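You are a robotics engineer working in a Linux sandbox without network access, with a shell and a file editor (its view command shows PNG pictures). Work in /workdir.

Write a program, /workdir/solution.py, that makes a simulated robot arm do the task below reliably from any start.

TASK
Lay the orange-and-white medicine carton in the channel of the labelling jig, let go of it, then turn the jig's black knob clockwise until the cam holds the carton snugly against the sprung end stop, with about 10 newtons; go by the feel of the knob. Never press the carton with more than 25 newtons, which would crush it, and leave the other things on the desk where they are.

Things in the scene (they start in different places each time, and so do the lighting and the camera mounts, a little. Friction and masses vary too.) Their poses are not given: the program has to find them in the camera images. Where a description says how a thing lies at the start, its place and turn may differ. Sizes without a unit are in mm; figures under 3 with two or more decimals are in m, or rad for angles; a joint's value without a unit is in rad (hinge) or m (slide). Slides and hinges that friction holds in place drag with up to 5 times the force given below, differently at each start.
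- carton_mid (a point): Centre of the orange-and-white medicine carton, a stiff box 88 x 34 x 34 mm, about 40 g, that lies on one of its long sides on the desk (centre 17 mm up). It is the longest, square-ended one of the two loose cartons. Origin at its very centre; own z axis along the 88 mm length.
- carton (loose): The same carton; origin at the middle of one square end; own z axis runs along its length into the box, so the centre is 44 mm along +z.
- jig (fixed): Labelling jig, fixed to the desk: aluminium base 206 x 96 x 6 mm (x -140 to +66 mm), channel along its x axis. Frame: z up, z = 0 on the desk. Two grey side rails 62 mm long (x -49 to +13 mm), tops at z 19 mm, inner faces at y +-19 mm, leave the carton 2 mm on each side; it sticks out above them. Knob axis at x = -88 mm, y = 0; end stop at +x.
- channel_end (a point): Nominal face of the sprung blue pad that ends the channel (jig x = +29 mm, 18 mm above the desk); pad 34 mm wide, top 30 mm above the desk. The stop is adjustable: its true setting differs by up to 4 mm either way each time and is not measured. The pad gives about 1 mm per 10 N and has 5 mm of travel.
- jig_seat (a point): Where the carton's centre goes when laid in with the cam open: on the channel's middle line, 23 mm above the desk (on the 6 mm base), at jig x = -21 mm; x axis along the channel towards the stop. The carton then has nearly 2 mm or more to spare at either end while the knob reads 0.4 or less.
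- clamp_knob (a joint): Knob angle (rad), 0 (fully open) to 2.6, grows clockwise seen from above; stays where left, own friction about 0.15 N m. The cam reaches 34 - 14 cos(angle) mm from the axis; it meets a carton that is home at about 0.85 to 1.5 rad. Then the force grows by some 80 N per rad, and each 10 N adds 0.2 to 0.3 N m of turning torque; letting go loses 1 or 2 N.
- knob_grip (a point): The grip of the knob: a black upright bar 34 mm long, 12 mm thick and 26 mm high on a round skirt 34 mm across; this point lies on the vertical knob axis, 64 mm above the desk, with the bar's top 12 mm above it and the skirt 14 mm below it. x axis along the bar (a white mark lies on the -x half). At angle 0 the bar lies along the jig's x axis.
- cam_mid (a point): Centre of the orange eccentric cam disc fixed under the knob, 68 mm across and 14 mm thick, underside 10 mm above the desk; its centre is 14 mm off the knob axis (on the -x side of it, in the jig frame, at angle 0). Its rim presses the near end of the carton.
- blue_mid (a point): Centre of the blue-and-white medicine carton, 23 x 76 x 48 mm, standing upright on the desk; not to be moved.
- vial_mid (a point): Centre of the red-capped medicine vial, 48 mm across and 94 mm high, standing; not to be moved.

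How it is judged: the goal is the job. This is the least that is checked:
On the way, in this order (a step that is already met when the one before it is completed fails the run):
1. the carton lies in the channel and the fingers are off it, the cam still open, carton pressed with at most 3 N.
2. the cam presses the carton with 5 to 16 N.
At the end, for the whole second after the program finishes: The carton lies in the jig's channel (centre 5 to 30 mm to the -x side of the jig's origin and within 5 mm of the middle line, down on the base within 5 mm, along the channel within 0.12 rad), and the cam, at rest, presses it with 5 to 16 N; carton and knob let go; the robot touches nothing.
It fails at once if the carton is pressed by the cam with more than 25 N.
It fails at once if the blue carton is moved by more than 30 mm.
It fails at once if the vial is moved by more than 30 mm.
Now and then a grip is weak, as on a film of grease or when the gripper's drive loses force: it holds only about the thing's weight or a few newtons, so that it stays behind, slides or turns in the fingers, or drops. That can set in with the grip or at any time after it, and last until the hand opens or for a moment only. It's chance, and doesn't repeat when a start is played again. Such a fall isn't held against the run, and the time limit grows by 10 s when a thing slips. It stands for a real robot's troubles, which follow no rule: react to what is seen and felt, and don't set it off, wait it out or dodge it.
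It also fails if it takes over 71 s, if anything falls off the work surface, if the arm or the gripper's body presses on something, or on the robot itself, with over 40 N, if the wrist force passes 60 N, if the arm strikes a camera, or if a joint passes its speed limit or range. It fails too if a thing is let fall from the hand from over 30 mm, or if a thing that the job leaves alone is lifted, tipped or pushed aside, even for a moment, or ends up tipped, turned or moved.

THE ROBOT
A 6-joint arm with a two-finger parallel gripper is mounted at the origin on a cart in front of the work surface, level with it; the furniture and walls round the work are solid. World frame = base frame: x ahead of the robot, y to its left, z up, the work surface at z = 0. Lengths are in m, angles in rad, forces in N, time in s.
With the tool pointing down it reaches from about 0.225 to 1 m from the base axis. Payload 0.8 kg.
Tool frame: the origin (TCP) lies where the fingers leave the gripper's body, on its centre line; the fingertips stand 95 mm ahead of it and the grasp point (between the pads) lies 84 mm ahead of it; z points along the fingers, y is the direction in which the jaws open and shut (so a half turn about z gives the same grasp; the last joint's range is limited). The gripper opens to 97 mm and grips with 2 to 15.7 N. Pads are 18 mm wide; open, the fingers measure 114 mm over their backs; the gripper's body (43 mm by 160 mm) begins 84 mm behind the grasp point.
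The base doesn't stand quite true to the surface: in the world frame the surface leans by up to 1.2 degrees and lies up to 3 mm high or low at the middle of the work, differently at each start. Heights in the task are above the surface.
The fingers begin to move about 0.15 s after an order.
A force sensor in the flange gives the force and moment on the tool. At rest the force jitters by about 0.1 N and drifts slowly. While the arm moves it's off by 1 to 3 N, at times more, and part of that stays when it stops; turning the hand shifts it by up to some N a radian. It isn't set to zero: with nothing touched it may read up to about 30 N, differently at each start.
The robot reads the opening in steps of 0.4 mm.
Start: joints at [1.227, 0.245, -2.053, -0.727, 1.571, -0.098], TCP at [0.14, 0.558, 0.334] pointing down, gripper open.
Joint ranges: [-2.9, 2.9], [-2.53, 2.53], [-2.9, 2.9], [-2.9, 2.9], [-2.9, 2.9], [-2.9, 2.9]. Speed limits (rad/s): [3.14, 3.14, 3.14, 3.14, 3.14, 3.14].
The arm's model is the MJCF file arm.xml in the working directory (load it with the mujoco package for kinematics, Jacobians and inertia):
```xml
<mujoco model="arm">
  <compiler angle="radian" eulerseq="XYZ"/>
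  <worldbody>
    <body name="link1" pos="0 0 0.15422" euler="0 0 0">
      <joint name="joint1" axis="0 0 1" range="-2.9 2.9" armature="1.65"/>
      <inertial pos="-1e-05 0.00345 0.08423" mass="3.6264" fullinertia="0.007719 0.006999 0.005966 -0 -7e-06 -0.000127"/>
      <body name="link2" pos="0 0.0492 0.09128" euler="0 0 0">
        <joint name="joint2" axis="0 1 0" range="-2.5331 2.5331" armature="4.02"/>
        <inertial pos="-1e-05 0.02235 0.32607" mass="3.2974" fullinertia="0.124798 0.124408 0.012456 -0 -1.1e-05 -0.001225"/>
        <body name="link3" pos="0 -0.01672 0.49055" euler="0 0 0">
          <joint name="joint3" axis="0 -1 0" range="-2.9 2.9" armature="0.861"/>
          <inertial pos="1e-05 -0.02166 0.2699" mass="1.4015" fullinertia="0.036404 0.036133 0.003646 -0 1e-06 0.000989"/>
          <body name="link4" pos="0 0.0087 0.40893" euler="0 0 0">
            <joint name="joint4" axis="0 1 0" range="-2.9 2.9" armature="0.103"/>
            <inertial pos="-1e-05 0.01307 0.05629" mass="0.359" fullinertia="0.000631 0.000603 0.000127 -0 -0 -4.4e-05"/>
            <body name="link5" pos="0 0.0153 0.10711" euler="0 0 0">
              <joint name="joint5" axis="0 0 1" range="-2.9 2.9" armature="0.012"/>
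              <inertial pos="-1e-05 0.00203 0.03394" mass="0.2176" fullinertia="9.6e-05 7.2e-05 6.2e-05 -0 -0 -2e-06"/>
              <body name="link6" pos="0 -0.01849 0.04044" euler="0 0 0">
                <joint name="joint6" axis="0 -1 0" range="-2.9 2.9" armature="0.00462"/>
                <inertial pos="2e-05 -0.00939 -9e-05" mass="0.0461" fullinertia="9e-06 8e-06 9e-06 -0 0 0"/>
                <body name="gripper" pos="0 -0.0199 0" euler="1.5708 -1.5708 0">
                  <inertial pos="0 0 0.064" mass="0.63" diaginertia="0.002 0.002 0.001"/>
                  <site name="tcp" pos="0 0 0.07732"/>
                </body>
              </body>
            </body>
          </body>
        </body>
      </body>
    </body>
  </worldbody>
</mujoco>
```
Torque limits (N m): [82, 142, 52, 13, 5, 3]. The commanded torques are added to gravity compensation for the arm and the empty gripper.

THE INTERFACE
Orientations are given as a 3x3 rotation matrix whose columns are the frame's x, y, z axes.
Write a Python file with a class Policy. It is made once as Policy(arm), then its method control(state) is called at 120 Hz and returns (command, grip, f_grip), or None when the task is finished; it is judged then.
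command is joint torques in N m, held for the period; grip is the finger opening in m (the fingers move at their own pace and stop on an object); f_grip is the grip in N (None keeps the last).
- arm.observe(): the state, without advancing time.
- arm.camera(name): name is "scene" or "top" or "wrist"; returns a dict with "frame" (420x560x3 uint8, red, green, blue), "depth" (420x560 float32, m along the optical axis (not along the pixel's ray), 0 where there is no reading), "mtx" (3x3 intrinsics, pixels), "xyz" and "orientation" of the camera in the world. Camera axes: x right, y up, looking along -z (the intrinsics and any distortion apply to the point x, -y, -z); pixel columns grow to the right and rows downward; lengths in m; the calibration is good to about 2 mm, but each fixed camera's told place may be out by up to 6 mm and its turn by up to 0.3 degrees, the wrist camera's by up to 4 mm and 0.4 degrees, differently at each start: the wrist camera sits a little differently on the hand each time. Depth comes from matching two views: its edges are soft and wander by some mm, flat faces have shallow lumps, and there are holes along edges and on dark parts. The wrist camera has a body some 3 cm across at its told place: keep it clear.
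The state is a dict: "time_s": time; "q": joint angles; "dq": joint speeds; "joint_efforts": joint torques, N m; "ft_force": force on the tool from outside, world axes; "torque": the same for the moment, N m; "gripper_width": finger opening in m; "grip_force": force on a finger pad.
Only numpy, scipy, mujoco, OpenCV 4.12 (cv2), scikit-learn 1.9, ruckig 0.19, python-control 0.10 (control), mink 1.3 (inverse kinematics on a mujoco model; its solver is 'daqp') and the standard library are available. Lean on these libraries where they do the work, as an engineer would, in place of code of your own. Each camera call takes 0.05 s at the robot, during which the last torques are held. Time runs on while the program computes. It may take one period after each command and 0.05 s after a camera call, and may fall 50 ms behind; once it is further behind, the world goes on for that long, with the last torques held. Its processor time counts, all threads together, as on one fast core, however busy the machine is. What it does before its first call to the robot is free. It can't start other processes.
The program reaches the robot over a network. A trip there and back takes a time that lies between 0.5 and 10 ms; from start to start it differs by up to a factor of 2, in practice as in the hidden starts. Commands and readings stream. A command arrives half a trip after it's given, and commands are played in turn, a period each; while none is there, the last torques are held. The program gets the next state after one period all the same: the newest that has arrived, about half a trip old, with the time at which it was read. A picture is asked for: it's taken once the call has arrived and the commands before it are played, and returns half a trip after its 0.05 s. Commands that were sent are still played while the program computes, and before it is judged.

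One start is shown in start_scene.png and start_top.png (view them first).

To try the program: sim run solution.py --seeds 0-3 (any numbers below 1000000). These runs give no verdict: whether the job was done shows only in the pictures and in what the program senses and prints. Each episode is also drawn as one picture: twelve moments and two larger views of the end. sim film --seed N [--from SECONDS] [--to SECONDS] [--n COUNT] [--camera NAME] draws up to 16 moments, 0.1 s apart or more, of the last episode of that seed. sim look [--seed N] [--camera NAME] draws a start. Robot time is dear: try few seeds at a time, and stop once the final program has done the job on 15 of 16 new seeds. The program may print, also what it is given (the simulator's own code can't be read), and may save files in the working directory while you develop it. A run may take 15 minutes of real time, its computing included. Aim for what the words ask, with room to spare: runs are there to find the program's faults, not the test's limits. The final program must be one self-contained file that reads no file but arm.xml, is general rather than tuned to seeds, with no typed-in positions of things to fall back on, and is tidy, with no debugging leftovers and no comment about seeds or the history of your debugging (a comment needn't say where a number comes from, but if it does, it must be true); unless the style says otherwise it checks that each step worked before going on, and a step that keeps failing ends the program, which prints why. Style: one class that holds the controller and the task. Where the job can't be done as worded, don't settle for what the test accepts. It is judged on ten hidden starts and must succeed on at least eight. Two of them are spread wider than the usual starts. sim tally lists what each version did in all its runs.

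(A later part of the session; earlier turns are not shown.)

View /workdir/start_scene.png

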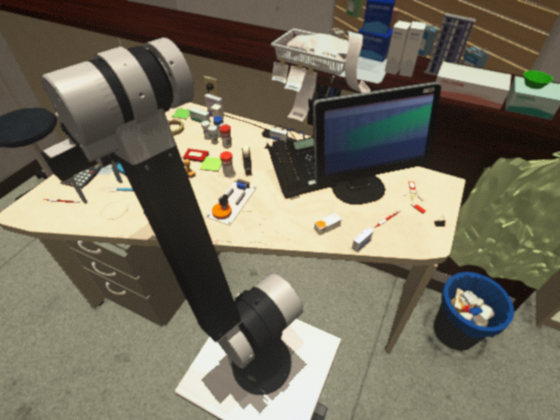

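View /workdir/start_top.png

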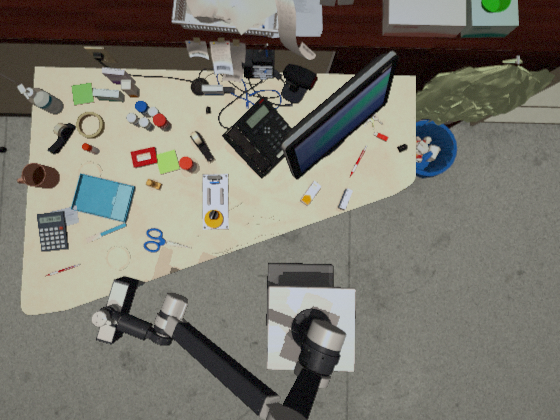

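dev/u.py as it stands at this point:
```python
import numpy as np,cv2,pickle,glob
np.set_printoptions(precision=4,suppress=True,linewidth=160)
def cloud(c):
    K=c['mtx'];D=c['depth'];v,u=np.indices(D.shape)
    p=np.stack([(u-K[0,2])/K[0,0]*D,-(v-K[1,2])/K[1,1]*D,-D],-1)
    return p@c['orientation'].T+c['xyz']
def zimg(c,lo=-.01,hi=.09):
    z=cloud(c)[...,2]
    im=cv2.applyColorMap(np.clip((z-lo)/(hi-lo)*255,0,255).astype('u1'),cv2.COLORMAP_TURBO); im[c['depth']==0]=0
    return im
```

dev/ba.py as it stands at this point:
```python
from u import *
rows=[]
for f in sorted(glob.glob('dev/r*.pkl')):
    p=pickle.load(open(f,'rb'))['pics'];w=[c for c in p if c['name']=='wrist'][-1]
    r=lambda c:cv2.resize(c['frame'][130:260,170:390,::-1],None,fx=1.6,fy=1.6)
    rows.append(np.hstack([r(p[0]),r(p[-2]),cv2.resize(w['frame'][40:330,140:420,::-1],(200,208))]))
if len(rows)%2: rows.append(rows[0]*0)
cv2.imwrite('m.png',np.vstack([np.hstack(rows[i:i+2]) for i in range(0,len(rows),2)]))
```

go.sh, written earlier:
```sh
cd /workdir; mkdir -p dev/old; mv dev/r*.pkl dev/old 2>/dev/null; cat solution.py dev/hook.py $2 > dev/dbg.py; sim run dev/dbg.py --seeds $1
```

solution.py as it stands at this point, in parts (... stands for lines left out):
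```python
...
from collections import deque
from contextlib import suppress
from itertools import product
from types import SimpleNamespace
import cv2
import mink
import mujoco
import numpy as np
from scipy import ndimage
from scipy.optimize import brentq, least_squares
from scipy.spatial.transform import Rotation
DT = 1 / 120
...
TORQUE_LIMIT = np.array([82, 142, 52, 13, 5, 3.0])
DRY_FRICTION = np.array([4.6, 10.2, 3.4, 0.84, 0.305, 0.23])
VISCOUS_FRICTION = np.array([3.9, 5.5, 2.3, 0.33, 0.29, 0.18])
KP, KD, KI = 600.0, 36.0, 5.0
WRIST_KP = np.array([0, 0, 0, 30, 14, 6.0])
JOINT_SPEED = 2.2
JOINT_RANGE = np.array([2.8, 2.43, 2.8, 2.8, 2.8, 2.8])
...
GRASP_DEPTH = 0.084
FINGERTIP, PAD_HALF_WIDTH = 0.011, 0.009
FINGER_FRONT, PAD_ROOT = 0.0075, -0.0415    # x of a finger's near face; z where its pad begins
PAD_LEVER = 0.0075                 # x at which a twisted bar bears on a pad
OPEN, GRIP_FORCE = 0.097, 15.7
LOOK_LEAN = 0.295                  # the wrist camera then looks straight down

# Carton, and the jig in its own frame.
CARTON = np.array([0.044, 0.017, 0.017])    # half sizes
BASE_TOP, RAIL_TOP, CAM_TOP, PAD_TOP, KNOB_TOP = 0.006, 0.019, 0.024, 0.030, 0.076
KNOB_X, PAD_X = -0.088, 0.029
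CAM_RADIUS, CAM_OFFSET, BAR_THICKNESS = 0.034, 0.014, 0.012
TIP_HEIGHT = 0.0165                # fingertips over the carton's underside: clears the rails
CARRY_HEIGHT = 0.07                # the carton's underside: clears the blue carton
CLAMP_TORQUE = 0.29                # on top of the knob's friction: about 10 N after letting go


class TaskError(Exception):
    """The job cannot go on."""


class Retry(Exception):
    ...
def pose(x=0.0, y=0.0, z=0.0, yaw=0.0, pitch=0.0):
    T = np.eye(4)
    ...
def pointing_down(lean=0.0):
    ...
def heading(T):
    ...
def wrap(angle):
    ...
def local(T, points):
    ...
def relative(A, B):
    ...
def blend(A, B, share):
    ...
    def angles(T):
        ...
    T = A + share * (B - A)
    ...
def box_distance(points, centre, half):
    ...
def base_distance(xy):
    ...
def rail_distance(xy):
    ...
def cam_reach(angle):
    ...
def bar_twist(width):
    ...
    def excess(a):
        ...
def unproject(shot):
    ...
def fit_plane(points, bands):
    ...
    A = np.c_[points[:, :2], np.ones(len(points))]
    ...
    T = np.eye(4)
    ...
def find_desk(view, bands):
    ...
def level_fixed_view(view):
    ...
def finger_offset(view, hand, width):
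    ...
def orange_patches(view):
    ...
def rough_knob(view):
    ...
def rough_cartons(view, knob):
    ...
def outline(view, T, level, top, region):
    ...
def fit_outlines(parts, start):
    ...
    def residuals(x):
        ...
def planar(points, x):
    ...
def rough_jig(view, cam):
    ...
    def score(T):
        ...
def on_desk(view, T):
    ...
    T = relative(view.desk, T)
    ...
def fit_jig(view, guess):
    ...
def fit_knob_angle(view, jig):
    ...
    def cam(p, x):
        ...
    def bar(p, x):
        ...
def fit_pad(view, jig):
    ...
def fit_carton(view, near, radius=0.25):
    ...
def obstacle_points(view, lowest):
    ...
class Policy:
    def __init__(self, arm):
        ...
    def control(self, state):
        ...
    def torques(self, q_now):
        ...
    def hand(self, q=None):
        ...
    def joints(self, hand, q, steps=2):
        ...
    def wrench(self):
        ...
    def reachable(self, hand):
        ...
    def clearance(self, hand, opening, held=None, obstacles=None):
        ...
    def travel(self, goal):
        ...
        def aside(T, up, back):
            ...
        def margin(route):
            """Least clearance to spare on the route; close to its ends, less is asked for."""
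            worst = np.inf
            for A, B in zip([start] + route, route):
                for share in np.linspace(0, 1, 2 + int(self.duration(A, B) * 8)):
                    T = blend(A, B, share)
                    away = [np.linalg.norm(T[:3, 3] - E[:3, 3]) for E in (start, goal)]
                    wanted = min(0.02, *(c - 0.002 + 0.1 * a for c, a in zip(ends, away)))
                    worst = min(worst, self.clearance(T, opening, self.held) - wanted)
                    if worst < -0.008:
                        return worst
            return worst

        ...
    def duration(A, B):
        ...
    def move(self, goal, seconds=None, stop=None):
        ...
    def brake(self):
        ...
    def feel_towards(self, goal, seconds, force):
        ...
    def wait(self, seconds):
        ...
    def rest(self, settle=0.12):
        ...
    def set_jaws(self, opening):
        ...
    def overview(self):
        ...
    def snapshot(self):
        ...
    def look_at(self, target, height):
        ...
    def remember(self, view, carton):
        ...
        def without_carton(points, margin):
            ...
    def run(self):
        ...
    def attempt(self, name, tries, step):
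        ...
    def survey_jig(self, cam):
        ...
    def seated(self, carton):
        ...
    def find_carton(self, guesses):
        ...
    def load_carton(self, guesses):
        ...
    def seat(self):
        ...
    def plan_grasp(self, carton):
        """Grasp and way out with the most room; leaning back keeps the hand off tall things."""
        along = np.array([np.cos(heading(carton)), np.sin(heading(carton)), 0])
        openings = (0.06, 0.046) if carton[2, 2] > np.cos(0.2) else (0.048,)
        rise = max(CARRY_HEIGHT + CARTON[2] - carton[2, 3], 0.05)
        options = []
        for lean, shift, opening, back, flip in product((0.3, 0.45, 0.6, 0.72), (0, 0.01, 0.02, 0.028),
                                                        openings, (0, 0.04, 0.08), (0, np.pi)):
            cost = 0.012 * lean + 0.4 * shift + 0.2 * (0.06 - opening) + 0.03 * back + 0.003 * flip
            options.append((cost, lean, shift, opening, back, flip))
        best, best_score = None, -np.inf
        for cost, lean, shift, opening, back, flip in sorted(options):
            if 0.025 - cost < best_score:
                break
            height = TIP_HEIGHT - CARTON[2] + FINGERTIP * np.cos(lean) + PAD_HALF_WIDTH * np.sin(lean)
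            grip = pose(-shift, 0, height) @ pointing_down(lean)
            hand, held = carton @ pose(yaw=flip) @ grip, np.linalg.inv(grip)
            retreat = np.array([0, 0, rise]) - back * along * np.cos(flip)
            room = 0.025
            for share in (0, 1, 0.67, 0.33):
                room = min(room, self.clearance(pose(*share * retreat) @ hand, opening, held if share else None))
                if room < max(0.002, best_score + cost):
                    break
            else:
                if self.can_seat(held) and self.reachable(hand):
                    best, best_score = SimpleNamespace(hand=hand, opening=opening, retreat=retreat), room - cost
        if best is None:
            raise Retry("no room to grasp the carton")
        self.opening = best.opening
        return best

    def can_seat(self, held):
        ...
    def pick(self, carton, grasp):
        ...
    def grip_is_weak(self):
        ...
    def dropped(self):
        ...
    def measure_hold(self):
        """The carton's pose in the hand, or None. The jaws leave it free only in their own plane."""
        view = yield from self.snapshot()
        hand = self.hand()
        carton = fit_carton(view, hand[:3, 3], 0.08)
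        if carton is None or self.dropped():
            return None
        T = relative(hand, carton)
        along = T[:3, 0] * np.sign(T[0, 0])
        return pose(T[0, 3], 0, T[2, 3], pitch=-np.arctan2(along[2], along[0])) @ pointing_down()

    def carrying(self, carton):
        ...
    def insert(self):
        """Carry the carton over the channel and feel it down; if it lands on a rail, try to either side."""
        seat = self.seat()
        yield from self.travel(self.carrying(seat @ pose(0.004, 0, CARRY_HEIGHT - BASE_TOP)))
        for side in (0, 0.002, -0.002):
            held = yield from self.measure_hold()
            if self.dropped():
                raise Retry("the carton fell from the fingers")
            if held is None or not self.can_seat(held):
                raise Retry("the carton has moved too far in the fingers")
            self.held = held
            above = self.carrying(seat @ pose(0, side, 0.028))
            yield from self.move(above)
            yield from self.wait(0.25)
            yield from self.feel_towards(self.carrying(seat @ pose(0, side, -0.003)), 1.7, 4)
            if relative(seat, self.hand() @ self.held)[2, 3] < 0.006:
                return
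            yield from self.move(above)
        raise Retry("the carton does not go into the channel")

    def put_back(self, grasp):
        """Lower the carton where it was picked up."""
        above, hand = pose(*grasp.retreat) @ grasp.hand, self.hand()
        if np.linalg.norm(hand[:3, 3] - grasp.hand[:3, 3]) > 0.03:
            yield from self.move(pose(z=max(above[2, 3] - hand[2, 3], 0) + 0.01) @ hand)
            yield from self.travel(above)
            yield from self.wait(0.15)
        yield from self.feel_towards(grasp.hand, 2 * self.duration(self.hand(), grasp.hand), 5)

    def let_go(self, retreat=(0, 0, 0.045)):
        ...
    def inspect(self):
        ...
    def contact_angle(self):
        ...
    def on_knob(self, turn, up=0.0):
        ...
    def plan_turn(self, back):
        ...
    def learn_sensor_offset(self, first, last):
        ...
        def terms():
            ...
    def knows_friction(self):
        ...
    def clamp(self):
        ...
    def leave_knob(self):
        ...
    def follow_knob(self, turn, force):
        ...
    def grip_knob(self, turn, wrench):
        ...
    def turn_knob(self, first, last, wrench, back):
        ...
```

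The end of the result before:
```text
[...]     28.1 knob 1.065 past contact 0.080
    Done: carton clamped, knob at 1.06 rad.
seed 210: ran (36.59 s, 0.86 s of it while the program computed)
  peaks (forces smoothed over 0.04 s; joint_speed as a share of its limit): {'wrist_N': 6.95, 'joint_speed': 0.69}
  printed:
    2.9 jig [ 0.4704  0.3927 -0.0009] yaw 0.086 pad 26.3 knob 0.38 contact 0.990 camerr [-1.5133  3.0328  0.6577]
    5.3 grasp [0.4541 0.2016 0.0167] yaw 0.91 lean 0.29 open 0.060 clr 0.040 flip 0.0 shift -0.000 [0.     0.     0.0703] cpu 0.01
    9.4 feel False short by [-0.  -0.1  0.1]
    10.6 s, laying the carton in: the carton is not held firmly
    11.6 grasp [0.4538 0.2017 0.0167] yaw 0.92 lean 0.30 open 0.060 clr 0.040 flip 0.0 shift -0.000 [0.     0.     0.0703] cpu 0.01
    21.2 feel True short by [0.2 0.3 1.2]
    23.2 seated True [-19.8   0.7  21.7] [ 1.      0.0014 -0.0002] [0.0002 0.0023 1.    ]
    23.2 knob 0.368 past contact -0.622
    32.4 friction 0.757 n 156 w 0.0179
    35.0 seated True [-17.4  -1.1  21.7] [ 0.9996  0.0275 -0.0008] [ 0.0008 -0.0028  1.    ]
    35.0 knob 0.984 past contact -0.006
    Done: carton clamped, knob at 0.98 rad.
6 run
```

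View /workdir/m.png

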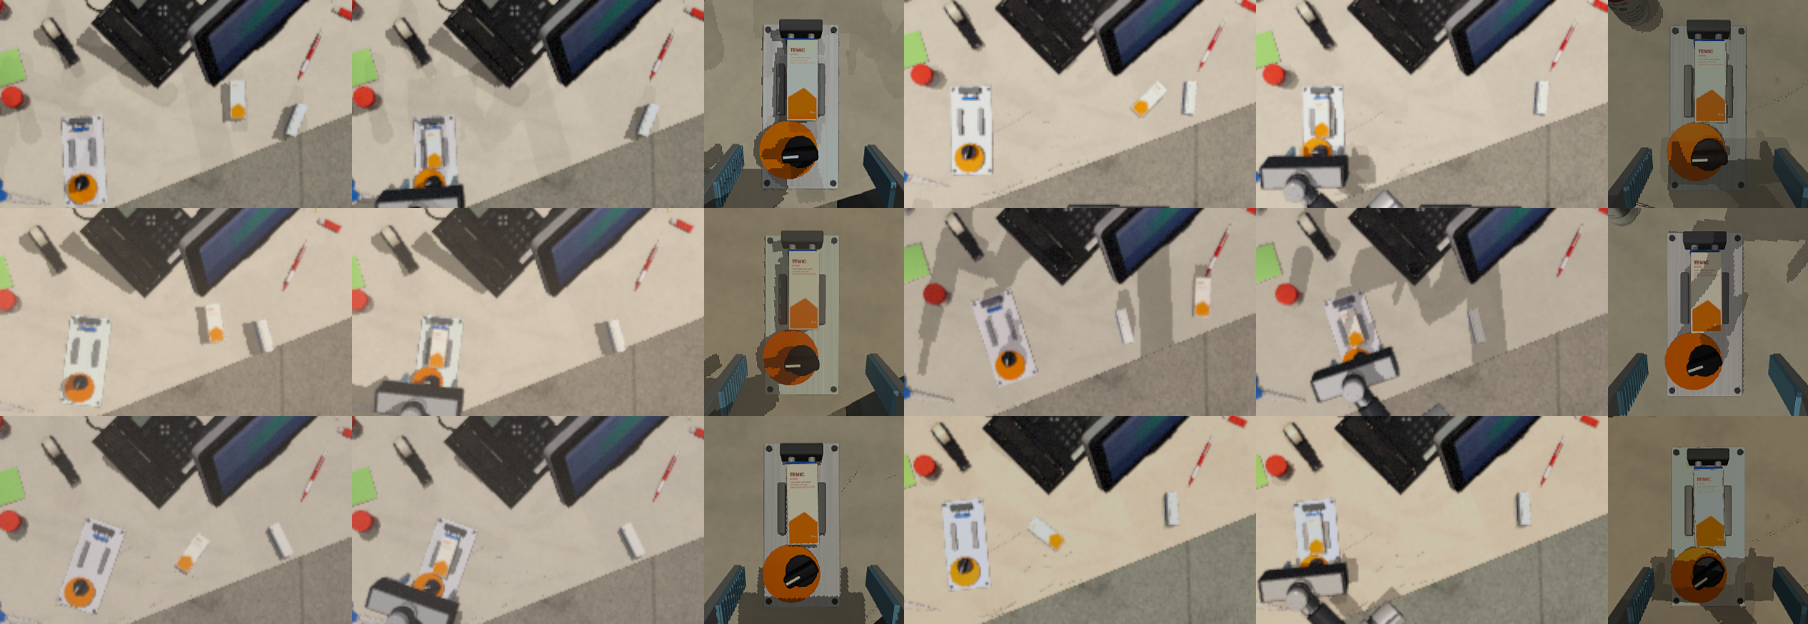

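```bash
cd /workdir; python - <<'E'
import sys;sys.path.insert(0,'.')
from dev.u import *
from solution import bar_twist
for f in sorted(glob.glob('dev/r*.pkl')):
    k=pickle.load(open(f,'rb'))['k'];ang=k[:,10]+k[:,1]-np.array([bar_twist(w) for w in k[:,2]])
    fr=np.median(k[(ang>ang[0]+.07)&(ang<k[0,11]-.15),9]);i=np.flatnonzero(k[:,9]<fr+.03)[-1]
    print('friction %.2f extra %.2f knee %.3f end %.3f predicted %.3f'%(fr,k[-1,9]-fr,ang[i],ang[-1],k[0,11]))
E
sim run solution.py --seeds 211-215; python -c "
import cv2,glob,numpy as np
ims=[cv2.imread(sorted(glob.glob(f'pics/film_*_{s}.png'))[-1])[675:] for s in range(211,216)]
ims=[cv2.resize(i,None,fx=.8,fy=.8) for i in ims];ims.append(ims[0]*0)
cv2.imwrite('m.png',np.vstack([np.hstack(ims[i:i+2]) for i in(0,2,4)]))"; sim tally
```

View /workdir/m.png

```text
friction 0.26 extra 0.29 knee 1.418 end 1.510 predicted 1.388
friction 0.23 extra 0.29 knee 1.490 end 1.542 predicted 1.446
friction 0.36 extra 0.29 knee 1.478 end 1.558 predicted 1.404
friction 0.51 extra 0.29 knee 1.153 end 1.245 predicted 1.126
friction 0.54 extra 0.29 knee 0.987 end 1.070 predicted 0.985
friction 0.76 extra 0.30 knee 0.923 end 0.988 predicted 0.990
seed 211: ran (30.32 s, 0.77 s of it while the program computed)
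  peaks (forces smoothed over 0.04 s; joint_speed as a share of its limit): {'wrist_N': 8.6, 'joint_speed': 0.69}
  printed:
    Done: carton clamped, knob at 1.59 rad.
seed 212: ran (53.46 s, 1.04 s of it while the program computed)
  peaks (forces smoothed over 0.04 s; joint_speed as a share of its limit): {'wrist_N': 12.71, 'joint_speed': 0.69}
  printed:
    25.7 s, laying the carton in: the carton does not go into the channel
    Done: carton clamped, knob at 1.24 rad.
seed 213: ran (32.34 s, 0.81 s of it while the program computed)
  peaks (forces smoothed over 0.04 s; joint_speed as a share of its limit): {'wrist_N': 5.88, 'joint_speed': 0.69}
  printed:
    Done: carton clamped, knob at 1.28 rad.
seed 214: ran (30.42 s, 0.74 s of it while the program computed)
  peaks (forces smoothed over 0.04 s; joint_speed as a share of its limit): {'wrist_N': 8.81, 'joint_speed': 0.69}
  printed:
    Done: carton clamped, knob at 1.20 rad.
seed 215: ran (31.57 s, 0.71 s of it while the program computed)
  peaks (forces smoothed over 0.04 s; joint_speed as a share of its limit): {'wrist_N': 9.1, 'joint_speed': 0.69}
  printed:
    Done: carton clamped, knob at 1.32 rad.
seed 211 drawn, picture: /workdir/pics/film_41_211.png
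seed 212 drawn, picture: /workdir/pics/film_41_212.png
seed 213 drawn, picture: /workdir/pics/film_41_213.png
seed 214 drawn, picture: /workdir/pics/film_41_214.png
seed 215 drawn, picture: /workdir/pics/film_41_215.png
5 run
versions 1-2: 3 runs
version 3, dev/dbg.py: 1 runs, on seeds 0; peak wrist force 10 N, highest fall 0 mm, largest shift of a thing to be left alone 0 mm
version 4, dev/dbg.py: 3 runs, on seeds 0-2; peak wrist force 11 N, highest fall 0 mm, largest shift of a thing to be left alone 75 mm
version 5, dev/dbg.py: 2 runs, on seeds 26,33; peak wrist force 19 N, highest fall 0 mm, largest shift of a thing to be left alone 0 mm
version 6, dev/dbg.py: 4 runs, on seeds 2,19,29,33; peak wrist force 12 N, highest fall 0 mm, largest shift of a thing to be left alone 0 mm
version 7, dev/dbg.py: 1 runs, on seeds 7; peak wrist force 5 N, highest fall 45 mm, largest shift of a thing to be left alone 0 mm
version 8, dev/dbg.py: 1 runs, on seeds 8; peak wrist force 14 N, highest fall 38 mm, largest shift of a thing to be left alone 0 mm
version 9, dev/dbg.py: 1 runs, on seeds 14; peak wrist force 21 N, highest fall 0 mm, largest shift of a thing to be left alone 0 mm
version 10, dev/dbg.py: 1 runs, on seeds 7; peak wrist force 36 N, highest fall 53 mm, largest shift of a thing to be left alone 0 mm
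version 11, dev/dbg.py: 1 runs, on seeds 14; peak wrist force 23 N, highest fall 0 mm, largest shift of a thing to be left alone 0 mm
version 12, dev/dbg.py: 6 runs, on seeds 100-105; peak wrist force 12 N, highest fall 0 mm, largest shift of a thing to be left alone 0 mm
version 13, dev/dbg.py: 12 runs, on seeds 105,200-210; peak wrist force 9 N, highest fall 0 mm, largest shift of a thing to be left alone 0 mm
version 14, solution.py as it stands: 5 runs, on seeds 211-215; peak wrist force 13 N, highest fall 0 mm, largest shift of a thing to be left alone 0 mm
```

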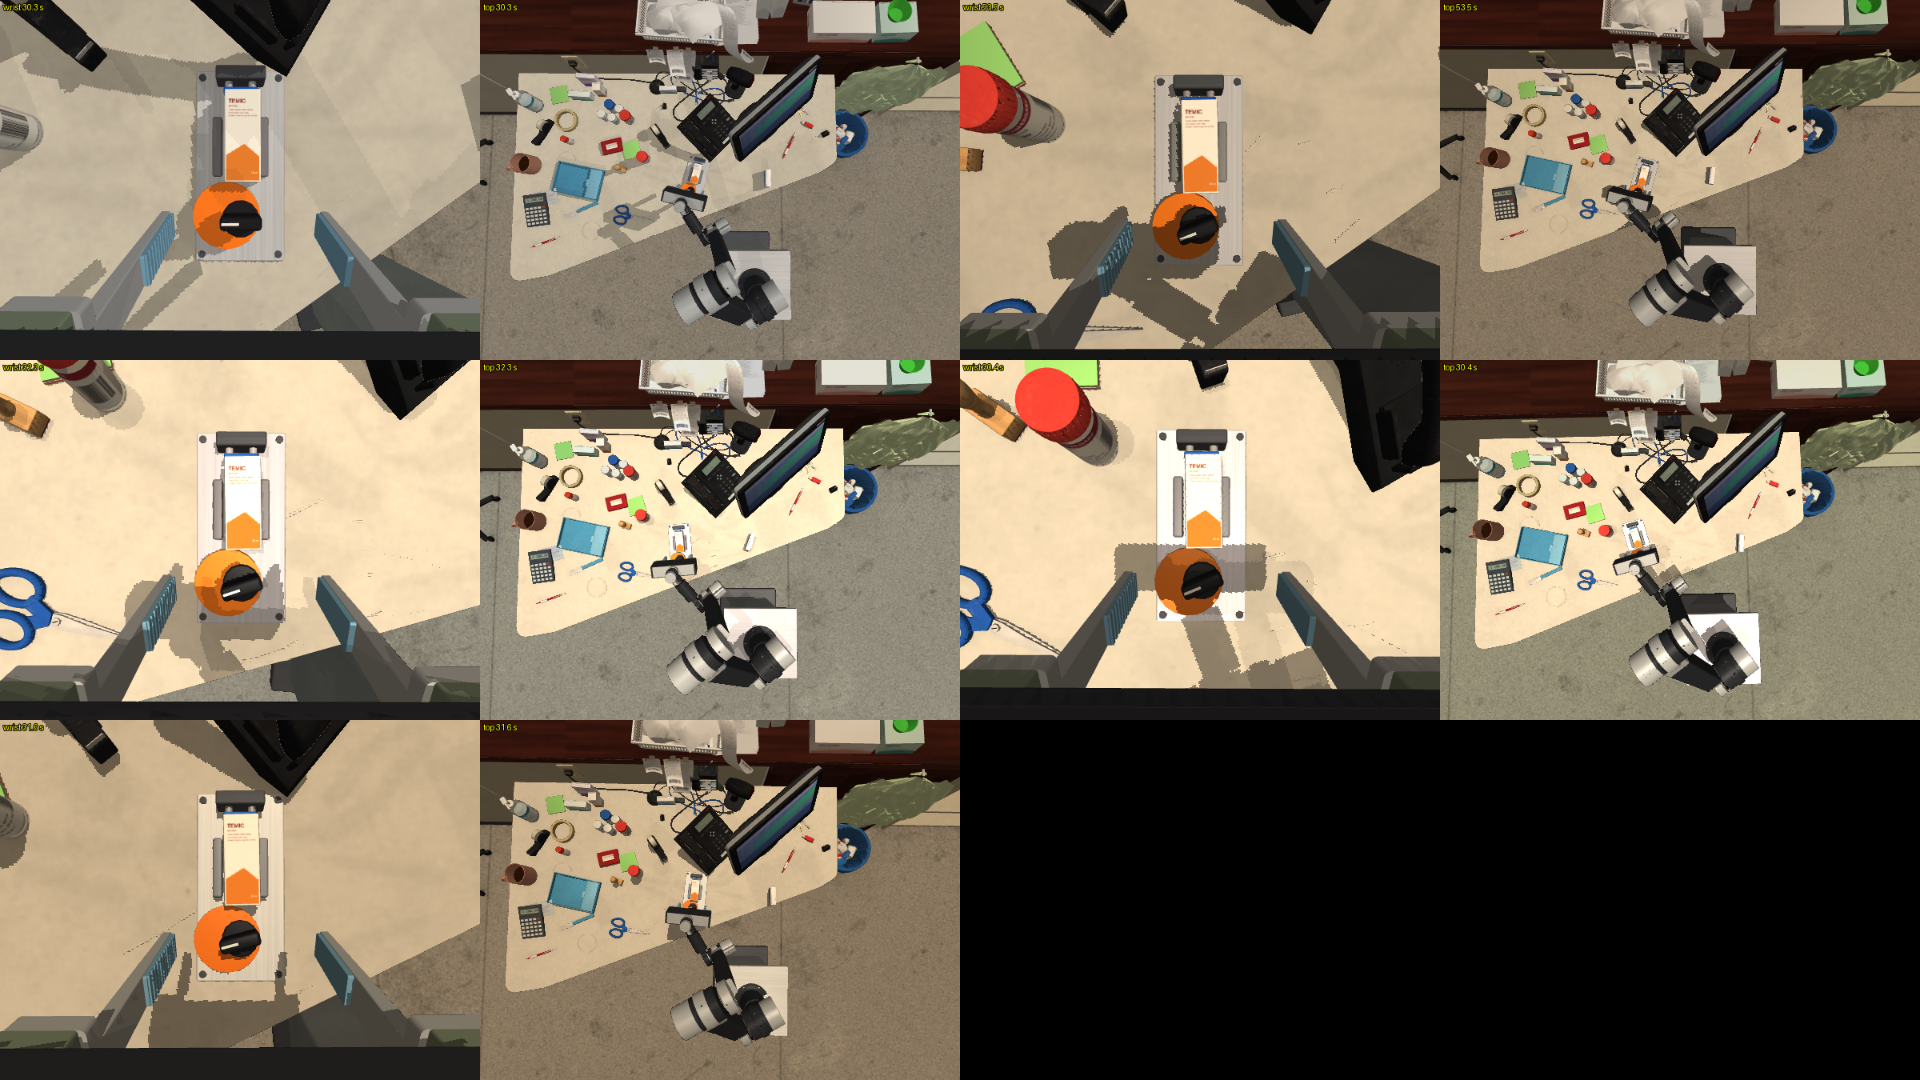

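```bash
cd /workdir; sim film --seed 212 --from 11 --to 22.5 --n 16 --camera wrist; sh dev/go.sh 212; python - <<'E'
from dev.u import *
import matplotlib; matplotlib.use('Agg'); import matplotlib.pyplot as plt
L=pickle.load(open(glob.glob('dev/r*.pkl')[0],'rb'))['log'];k=(L[:,0]>10)&(L[:,0]<23)
f,a=plt.subplots(2,figsize=(14,7));a[0].plot(L[k,0],L[k,3]);a[1].plot(L[k,0],L[k,7:10]-L[k,7:10][0]);a[1].grid();a[0].grid();plt.savefig('p.png')
E
```

View /workdir/p.png

```text
picture: /workdir/pics/part_1_212.png
seed 212: ran (38.18 s, 1.0 s of it while the program computed)
  peaks (forces smoothed over 0.04 s; joint_speed as a share of its limit): {'wrist_N': 8.73, 'joint_speed': 0.69}
  printed:
    2.9 jig [0.4692 0.3361 0.004 ] yaw -0.251 pad 27.4 knob 0.33 contact 1.082 camerr [-2.1334 -1.3037 -1.3952]
    5.1 grasp [ 0.5435 -0.0568  0.0235] yaw -0.04 lean 0.46 open 0.060 clr 0.034 flip 0.0 shift 0.000 [0.     0.     0.0635] cpu 0.03
    8.3 hold (array([-5.1,  0. , 13. ]), np.float64(0.436)) was [-5.7  0.1 12. ] 0.435 w 0.033745 5.9
    9.1 feel False short by [-0.   0.1  0. ]
    10.3 s, laying the carton in: the carton is not held firmly
    11.3 grasp [ 0.5432 -0.0564  0.0235] yaw -0.04 lean 0.46 open 0.060 clr 0.034 flip 0.0 shift 0.000 [0.     0.     0.0635] cpu 0.03
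    14.5 hold (array([-4.8,  0. , 13.1]), np.float64(0.434)) was [-5.7 -0.1 12. ] 0.435 w 0.033745 15.7
    19.0 hold (array([-5.,  0., 13.]), np.float64(0.434)) was [-4.8  0.  13.1] 0.434 w 0.033745 15.7
    21.4 feel True short by [0.1 0.3 1.1]
    23.4 seated True [-20.6   0.4  21.6] [0.9999 0.0101 0.0007] [-0.0007 -0.0001  1.    ]
    23.4 knob 0.311 past contact -0.771
    29.1 turn 0.3111289038752336 1.8822739704024787
    33.8 friction 0.634 n 203 w 0.0175
    36.6 seated True [-15.4  -1.6  21.7] [0.9996 0.0272 0.0002] [-0.0002 -0.0016  1.    ]
    36.6 knob 1.192 past contact 0.109
    Done: carton clamped, knob at 1.19 rad.
seed 212 drawn, picture: /workdir/pics/film_42_212.png
1 run
```

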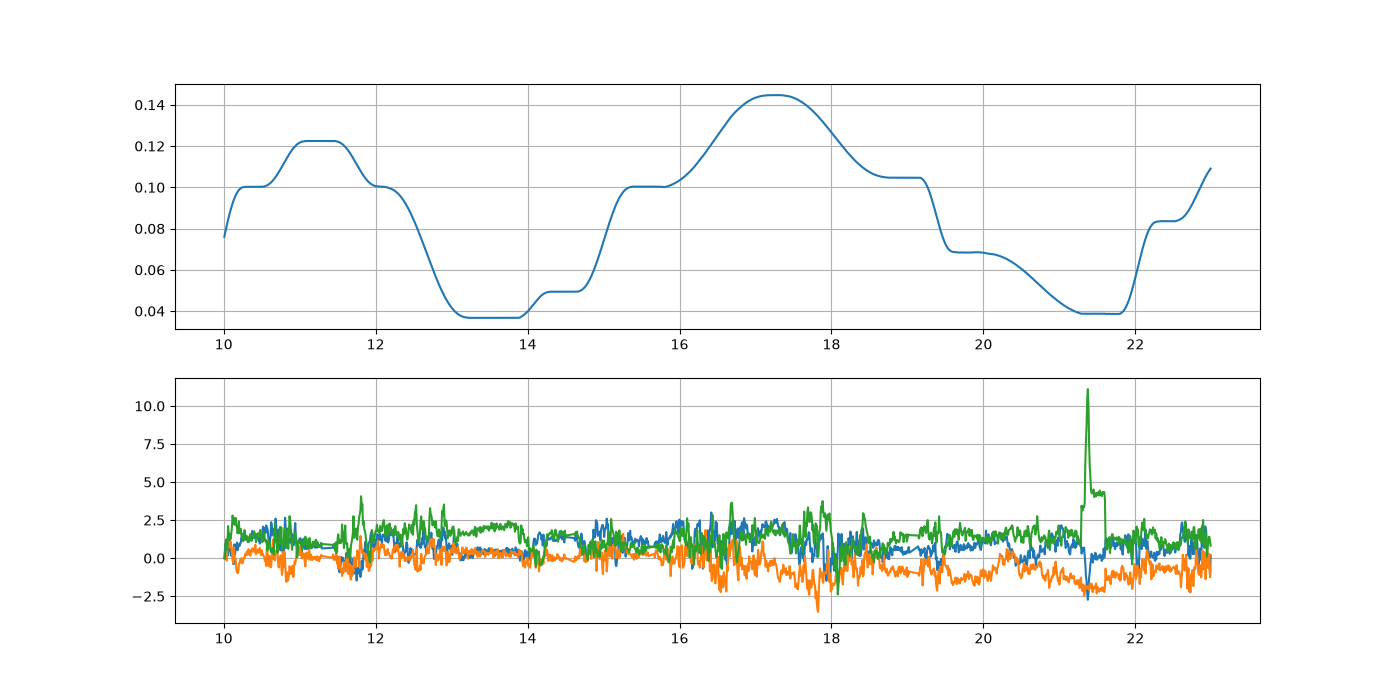

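View /workdir/pics/part_1_212.png

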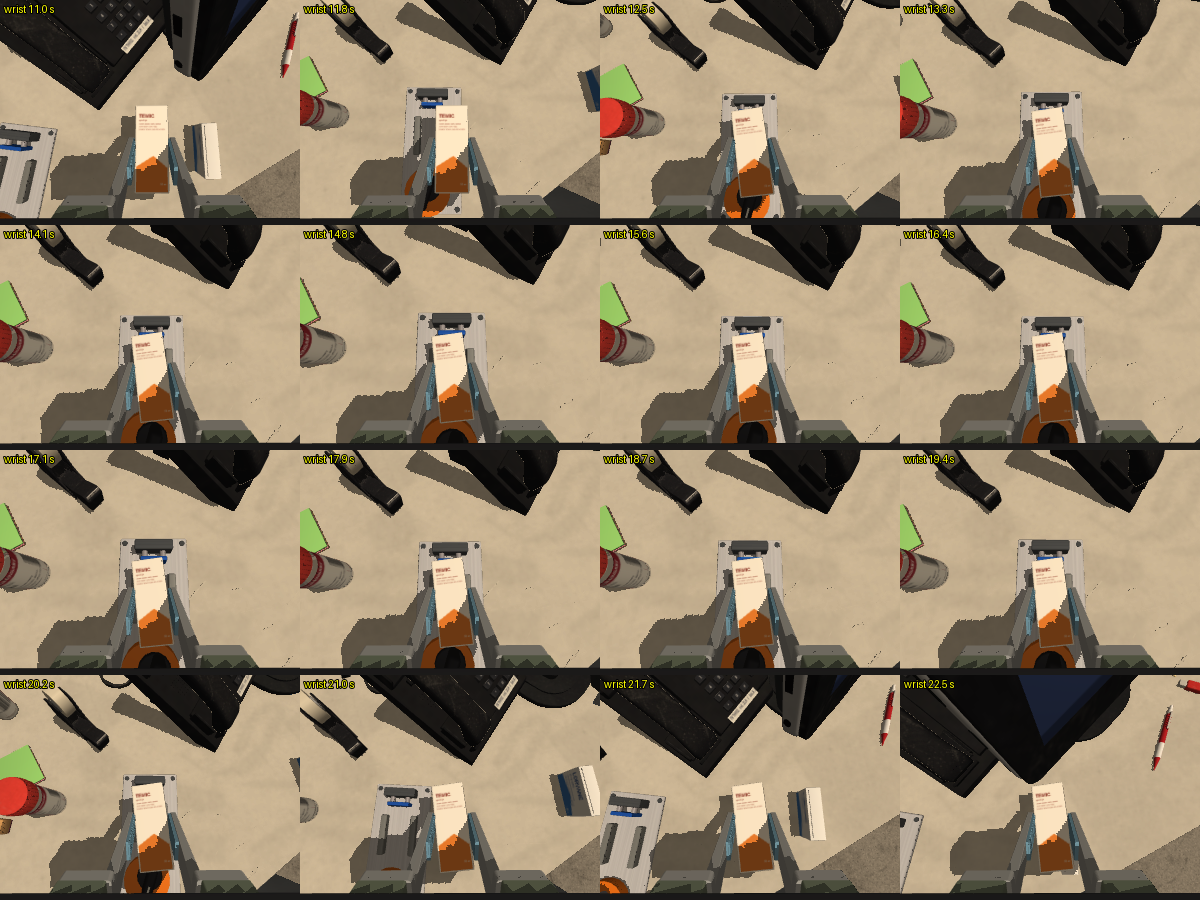

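```bash
cd /workdir; cat > dev/t7.py <<'E'
import sys;sys.path.insert(0,'.')
from u import *
from solution import *
P=Policy(None)
for f in sorted(glob.glob('dev/old/r*_*.pkl'))[-18:]+glob.glob('dev/r*.pkl'):
    d=pickle.load(open(f,'rb'));L=d['log'];J=d['jig'];a=d['k'][0,10]
    g=np.array([[x,y,z,1] for x in np.linspace(-.017,.017,9) for y in(-.006,.006) for z in(.06,.068,.076)])@(J@pose(KNOB_X,0,0,-a)).T
    k=np.flatnonzero((abs(L[:,13]-.034)<.001)&(L[:,14]>8));last=P.hand(L[k[-1],15:21]);held=relative(last,J@pose((cam_reach(a)+d['pad'])/2,0,.022))
    r=[]
    for i in k[::2]:
        C=P.hand(L[i,15:21])@held;c=relative(J,C)[:3,3]
        if c[2]>.075:r.append((box_distance(local(C,g[:,:3]),0,CARTON).min(),*c))
    print('%.3f'%J[0,3],np.round(np.array(min(r))*1e3,1),'top %.0f'%(max(x[3] for x in r)*1e3))
print(np.round(np.array(r[::-8][:16])*1e3))
E
python dev/t7.py
```

```text
0.424 [  7.4 -18.6  -0.5  76.2] top 88
0.478 [  8.8 -17.2  -0.3  76.5] top 127
0.489 [  3.5 -23.6 -11.7  95.5] top 132
0.506 [  8.6 -17.4  -0.5  75.8] top 128
0.481 [  5.7 -21.7  -4.7  96.7] top 190
0.440 [  8.1 -17.8  -0.3  75.6] top 88
0.440 [  8.2 -17.7  -0.3  75.6] top 88
0.478 [  9.9 -16.   -0.5  75.3] top 88
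0.447 [  9.7 -16.3  -0.3  75.5] top 89
0.491 [  8.1 -17.6 -14.5  87.2] top 87
0.471 [  7.5 -18.4  -0.4  76.2] top 89
0.496 [  0.6 -29.8 -28.   87.4] top 88
0.419 [  9.9 -16.   -0.4  75.2] top 88
0.451 [ 10.6 -15.4  -0.2  76.5] top 88
0.436 [ 10.6 -15.3  -0.6  76.4] top 88
0.461 [  3.4 -22.8 -18.5  87.4] top 88
0.451 [  7.6 -18.4  -0.4  76.2] top 87
0.470 [  8.2 -17.8  -0.4  75.8] top 128
0.469 [  8.7 -17.2  -0.2  75.9] top 127
[[   9.  -17.   -0.   76.]
 [  10.  -16.   -0.   87.]
 [  10.  -16.   -0.   88.]
 [  10.  -16.   -0.   88.]
 [  10.  -16.   -2.   88.]
 [  11.  -15.  -10.   89.]
 [  16.  -13.  -26.   92.]
 [  30.  -11.  -50.   97.]
 [  60.   -7.  -81.  102.]
 [  95.   -3. -116.  108.]
 [ 130.    1. -149.  114.]
 [ 160.    4. -179.  119.]
 [ 184.    6. -201.  123.]
 [ 198.    8. -215.  126.]
 [ 204.    8. -221.  127.]
 [ 205.    9. -222.  127.]]
```

```bash
cd /workdir; python - <<'E'
s=open('solution.py').read()
def rep(a,b,n=1):
    global s
    assert s.count(a)==n,(s.count(a),a)
    s=s.replace(a,b)
rep("CARRY_HEIGHT = 0.07                # the carton's underside: clears the blue carton\n",
"LIFT_HEIGHT = 0.07                 # the carton's underside after picking: clears the blue carton\nHOVER_HEIGHT = KNOB_TOP + 0.02     # the carton's underside on reaching the jig: clears the knob\n")
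rep("rise = max(CARRY_HEIGHT","rise = max(LIFT_HEIGHT")
rep("pose(0.004, 0, CARRY_HEIGHT - BASE_TOP)","pose(0.003, 0, HOVER_HEIGHT - BASE_TOP)")
rep("self.duration(A, B) * 8)","self.duration(A, B) * 14)")
rep("pose(z=max(above[2, 3] - hand[2, 3], 0) + 0.01) @ hand","pose(z=max(above[2, 3] + HOVER_HEIGHT - LIFT_HEIGHT - hand[2, 3], 0)) @ hand")
rep('''"""The carton's pose in the hand, or None. The jaws leave it free only in their own plane."""''','''"""The carton's pose in the hand; None if it is gone or does not lie flat between the jaws."""''')
rep("""        along = T[:3, 0] * np.sign(T[0, 0])
""","""        if abs(T[1, 1]) < np.cos(0.06):
            return None
        along = T[:3, 0] * np.sign(T[0, 0])
""")
open('solution.py','w').write(s)
E
sh dev/go.sh 300-307 | grep -v -e hold -e ' turn ' -e drawn -e 'jig \[' -e printed; python dev/ba.py; sed -i "s/sorted(glob.glob('dev\/old\/r\*_\*.pkl'))\[-18:\]+//; \$d" dev/t7.py; python dev/t7.py
```

View /workdir/m.png

```text
seed 300: ran (30.47 s, 0.71 s of it while the program computed)
  peaks (forces smoothed over 0.04 s; joint_speed as a share of its limit): {'wrist_N': 6.97, 'joint_speed': 0.69}
    4.6 grasp [0.4605 0.1894 0.0174] yaw 0.37 lean 0.31 open 0.060 clr 0.040 flip 0.0 shift -0.000 [0.     0.     0.0696] cpu 0.01
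    13.1 feel True short by [0.3 0.3 1.3]
    15.1 seated True [-19.   -0.5  21.6] [ 1.     -0.002  -0.0005] [0.0005 0.0009 1.    ]
    15.1 knob 0.290 past contact -1.043
    25.9 friction 0.277 n 323 w 0.0143
    28.9 seated True [-12.1  -2.4  21.7] [ 0.9999  0.0157 -0.0027] [0.0026 0.0012 1.    ]
    28.9 knob 1.481 past contact 0.149
    Done: carton clamped, knob at 1.48 rad.
seed 301: ran (8.46 s, 0.42 s of it while the program computed)
  peaks (forces smoothed over 0.04 s; joint_speed as a share of its limit): {'wrist_N': 0.6, 'joint_speed': 0.48}
    numpy/_core/fromnumeric.py:3860: RuntimeWarning: Mean of empty slice.
      return _methods._mean(a, axis=axis, dtype=dtype,
    numpy/_core/_methods.py:144: RuntimeWarning: invalid value encountered in scalar divide
      ret = ret.dtype.type(ret / rcount)
    5.2 s, laying the carton in: the carton is not in sight
    5.8 s, laying the carton in: the carton is not in sight
    6.4 s, laying the carton in: the carton is not in sight
    7.0 s, laying the carton in: the carton is not in sight
    Giving up: laying the carton in failed 4 times
seed 302: ran (32.15 s, 0.81 s of it while the program computed)
  peaks (forces smoothed over 0.04 s; joint_speed as a share of its limit): {'wrist_N': 6.69, 'joint_speed': 0.69}
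    4.7 grasp [0.4558 0.1376 0.0172] yaw 0.14 lean 0.31 open 0.060 clr 0.040 flip 0.0 shift -0.000 [0.     0.     0.0698] cpu 0.01
    13.2 feel True short by [0.4 0.3 1.5]
    15.2 seated True [-17.8  -0.3  21.6] [ 1.     -0.0034 -0.0002] [0.0002 0.0002 1.    ]
    15.2 knob 0.338 past contact -1.124
    27.4 friction 0.659 n 358 w 0.0175
    30.6 seated True [-11.   -2.   21.7] [ 1.      0.0035 -0.0012] [0.0012 0.0013 1.    ]
    30.6 knob 1.597 past contact 0.134
    Done: carton clamped, knob at 1.60 rad.
seed 303: ran (31.22 s, 0.82 s of it while the program computed)
  peaks (forces smoothed over 0.04 s; joint_speed as a share of its limit): {'wrist_N': 4.98, 'joint_speed': 0.69}
    4.8 grasp [0.4884 0.1034 0.0162] yaw 0.50 lean 0.60 open 0.060 clr 0.029 flip 0.0 shift -0.000 [0.     0.     0.0708] cpu 0.04
    13.7 feel True short by [0.1 0.1 0.8]
    15.6 seated True [-17.5  -0.2  21.7] [ 1.     -0.0025 -0.0003] [ 0.0003 -0.0025  1.    ]
    15.6 knob 0.223 past contact -1.188
    26.7 friction 0.266 n 381 w 0.0139
    29.7 seated True [-11.2  -1.9  21.8] [ 1.      0.006  -0.0011] [ 0.0011 -0.0008  1.    ]
    29.7 knob 1.511 past contact 0.100
    Done: carton clamped, knob at 1.51 rad.
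seed 304: ran (32.62 s, 0.71 s of it while the program computed)
  peaks (forces smoothed over 0.04 s; joint_speed as a share of its limit): {'wrist_N': 6.04, 'joint_speed': 0.69}
    5.3 grasp [ 0.5724 -0.2216  0.0115] yaw -0.40 lean 0.29 open 0.060 clr 0.040 flip -0.0 shift -0.000 [0.     0.     0.0755] cpu 0.01
    15.8 feel True short by [0.6 0.2 2.3]
    17.8 seated True [-18.7  -0.2  21.9] [ 1.      0.0023 -0.0002] [ 0.0002 -0.0027  1.    ]
    17.8 knob 0.261 past contact -0.846
    28.3 friction 0.713 n 241 w 0.0179
    31.1 seated True [-15.9  -1.8  21.9] [ 0.9999  0.0127 -0.0022] [ 0.0022 -0.0011  1.    ]
    31.1 knob 1.101 past contact -0.006
    Done: carton clamped, knob at 1.10 rad.
seed 305: ran (28.31 s, 0.74 s of it while the program computed)
  peaks (forces smoothed over 0.04 s; joint_speed as a share of its limit): {'wrist_N': 8.54, 'joint_speed': 0.69}
    4.5 grasp [0.4436 0.1751 0.0159] yaw -0.26 lean 0.29 open 0.060 clr 0.040 flip -0.0 shift -0.000 [0.     0.     0.0711] cpu 0.01
    13.0 feel False short by [-0.1 -0.1  0. ]
    15.1 seated True [-20.9  -0.3  21.6] [ 1.      0.008  -0.0008] [ 0.0008 -0.0005  1.    ]
    15.1 knob 0.241 past contact -0.645
    24.1 friction 0.183 n 168 w 0.0127
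    26.8 seated True [-17.8  -1.2  21.7] [ 1.      0.0071 -0.0015] [ 0.0015 -0.0028  1.    ]
    26.8 knob 1.017 past contact 0.132
    Done: carton clamped, knob at 1.02 rad.
seed 306: ran (34.37 s, 0.84 s of it while the program computed)
  peaks (forces smoothed over 0.04 s; joint_speed as a share of its limit): {'wrist_N': 6.01, 'joint_speed': 0.69}
    6.0 grasp [0.4892 0.0184 0.017 ] yaw 0.12 lean 0.45 open 0.060 clr 0.030 flip -0.0 shift 0.000 [0.   0.   0.07] cpu 0.02
    14.8 feel True short by [0.4 0.1 1.5]
    16.8 seated True [-16.6  -0.9  21.7] [ 1.     -0.0017 -0.0017] [ 0.0017 -0.0014  1.    ]
    16.8 knob 0.204 past contact -1.300
    29.6 friction 0.638 n 431 w 0.0175
    32.8 seated True [-10.8  -2.1  21.8] [ 1.      0.0092 -0.0015] [ 0.0015 -0.0022  1.    ]
    32.8 knob 1.597 past contact 0.092
    Done: carton clamped, knob at 1.60 rad.
seed 307: ran (30.37 s, 0.75 s of it while the program computed)
  peaks (forces smoothed over 0.04 s; joint_speed as a share of its limit): {'wrist_N': 6.33, 'joint_speed': 0.69}
    4.8 grasp [0.4657 0.0274 0.0152] yaw 0.17 lean 0.44 open 0.046 clr 0.024 flip -0.0 shift -0.000 [0.     0.     0.0718] cpu 0.02
    13.6 feel True short by [0.4 0.1 1.4]
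    15.5 seated True [-19.9   0.5  21.7] [ 1.     -0.002  -0.0001] [0.0001 0.0015 1.    ]
    15.5 knob 0.266 past contact -0.815
    26.0 friction 0.606 n 234 w 0.0171
    28.8 seated True [-15.8  -1.4  21.8] [ 0.9998  0.0195 -0.001 ] [ 0.001  -0.0014  1.    ]
    28.8 knob 1.134 past contact 0.053
    Done: carton clamped, knob at 1.13 rad.
8 run
0.439 [  9.3 -16.6  -0.3  77.2] top 113
Traceback (most recent call last):
  File "/workdir/dev/t7.py", line 13, in <module>
    print('%.3f'%J[0,3],np.round(np.array(min(r))*1e3,1),'top %.0f'%(max(x[3] for x in r)*1e3))
                                          ~~~^^^
ValueError: min() iterable argument is empty
```

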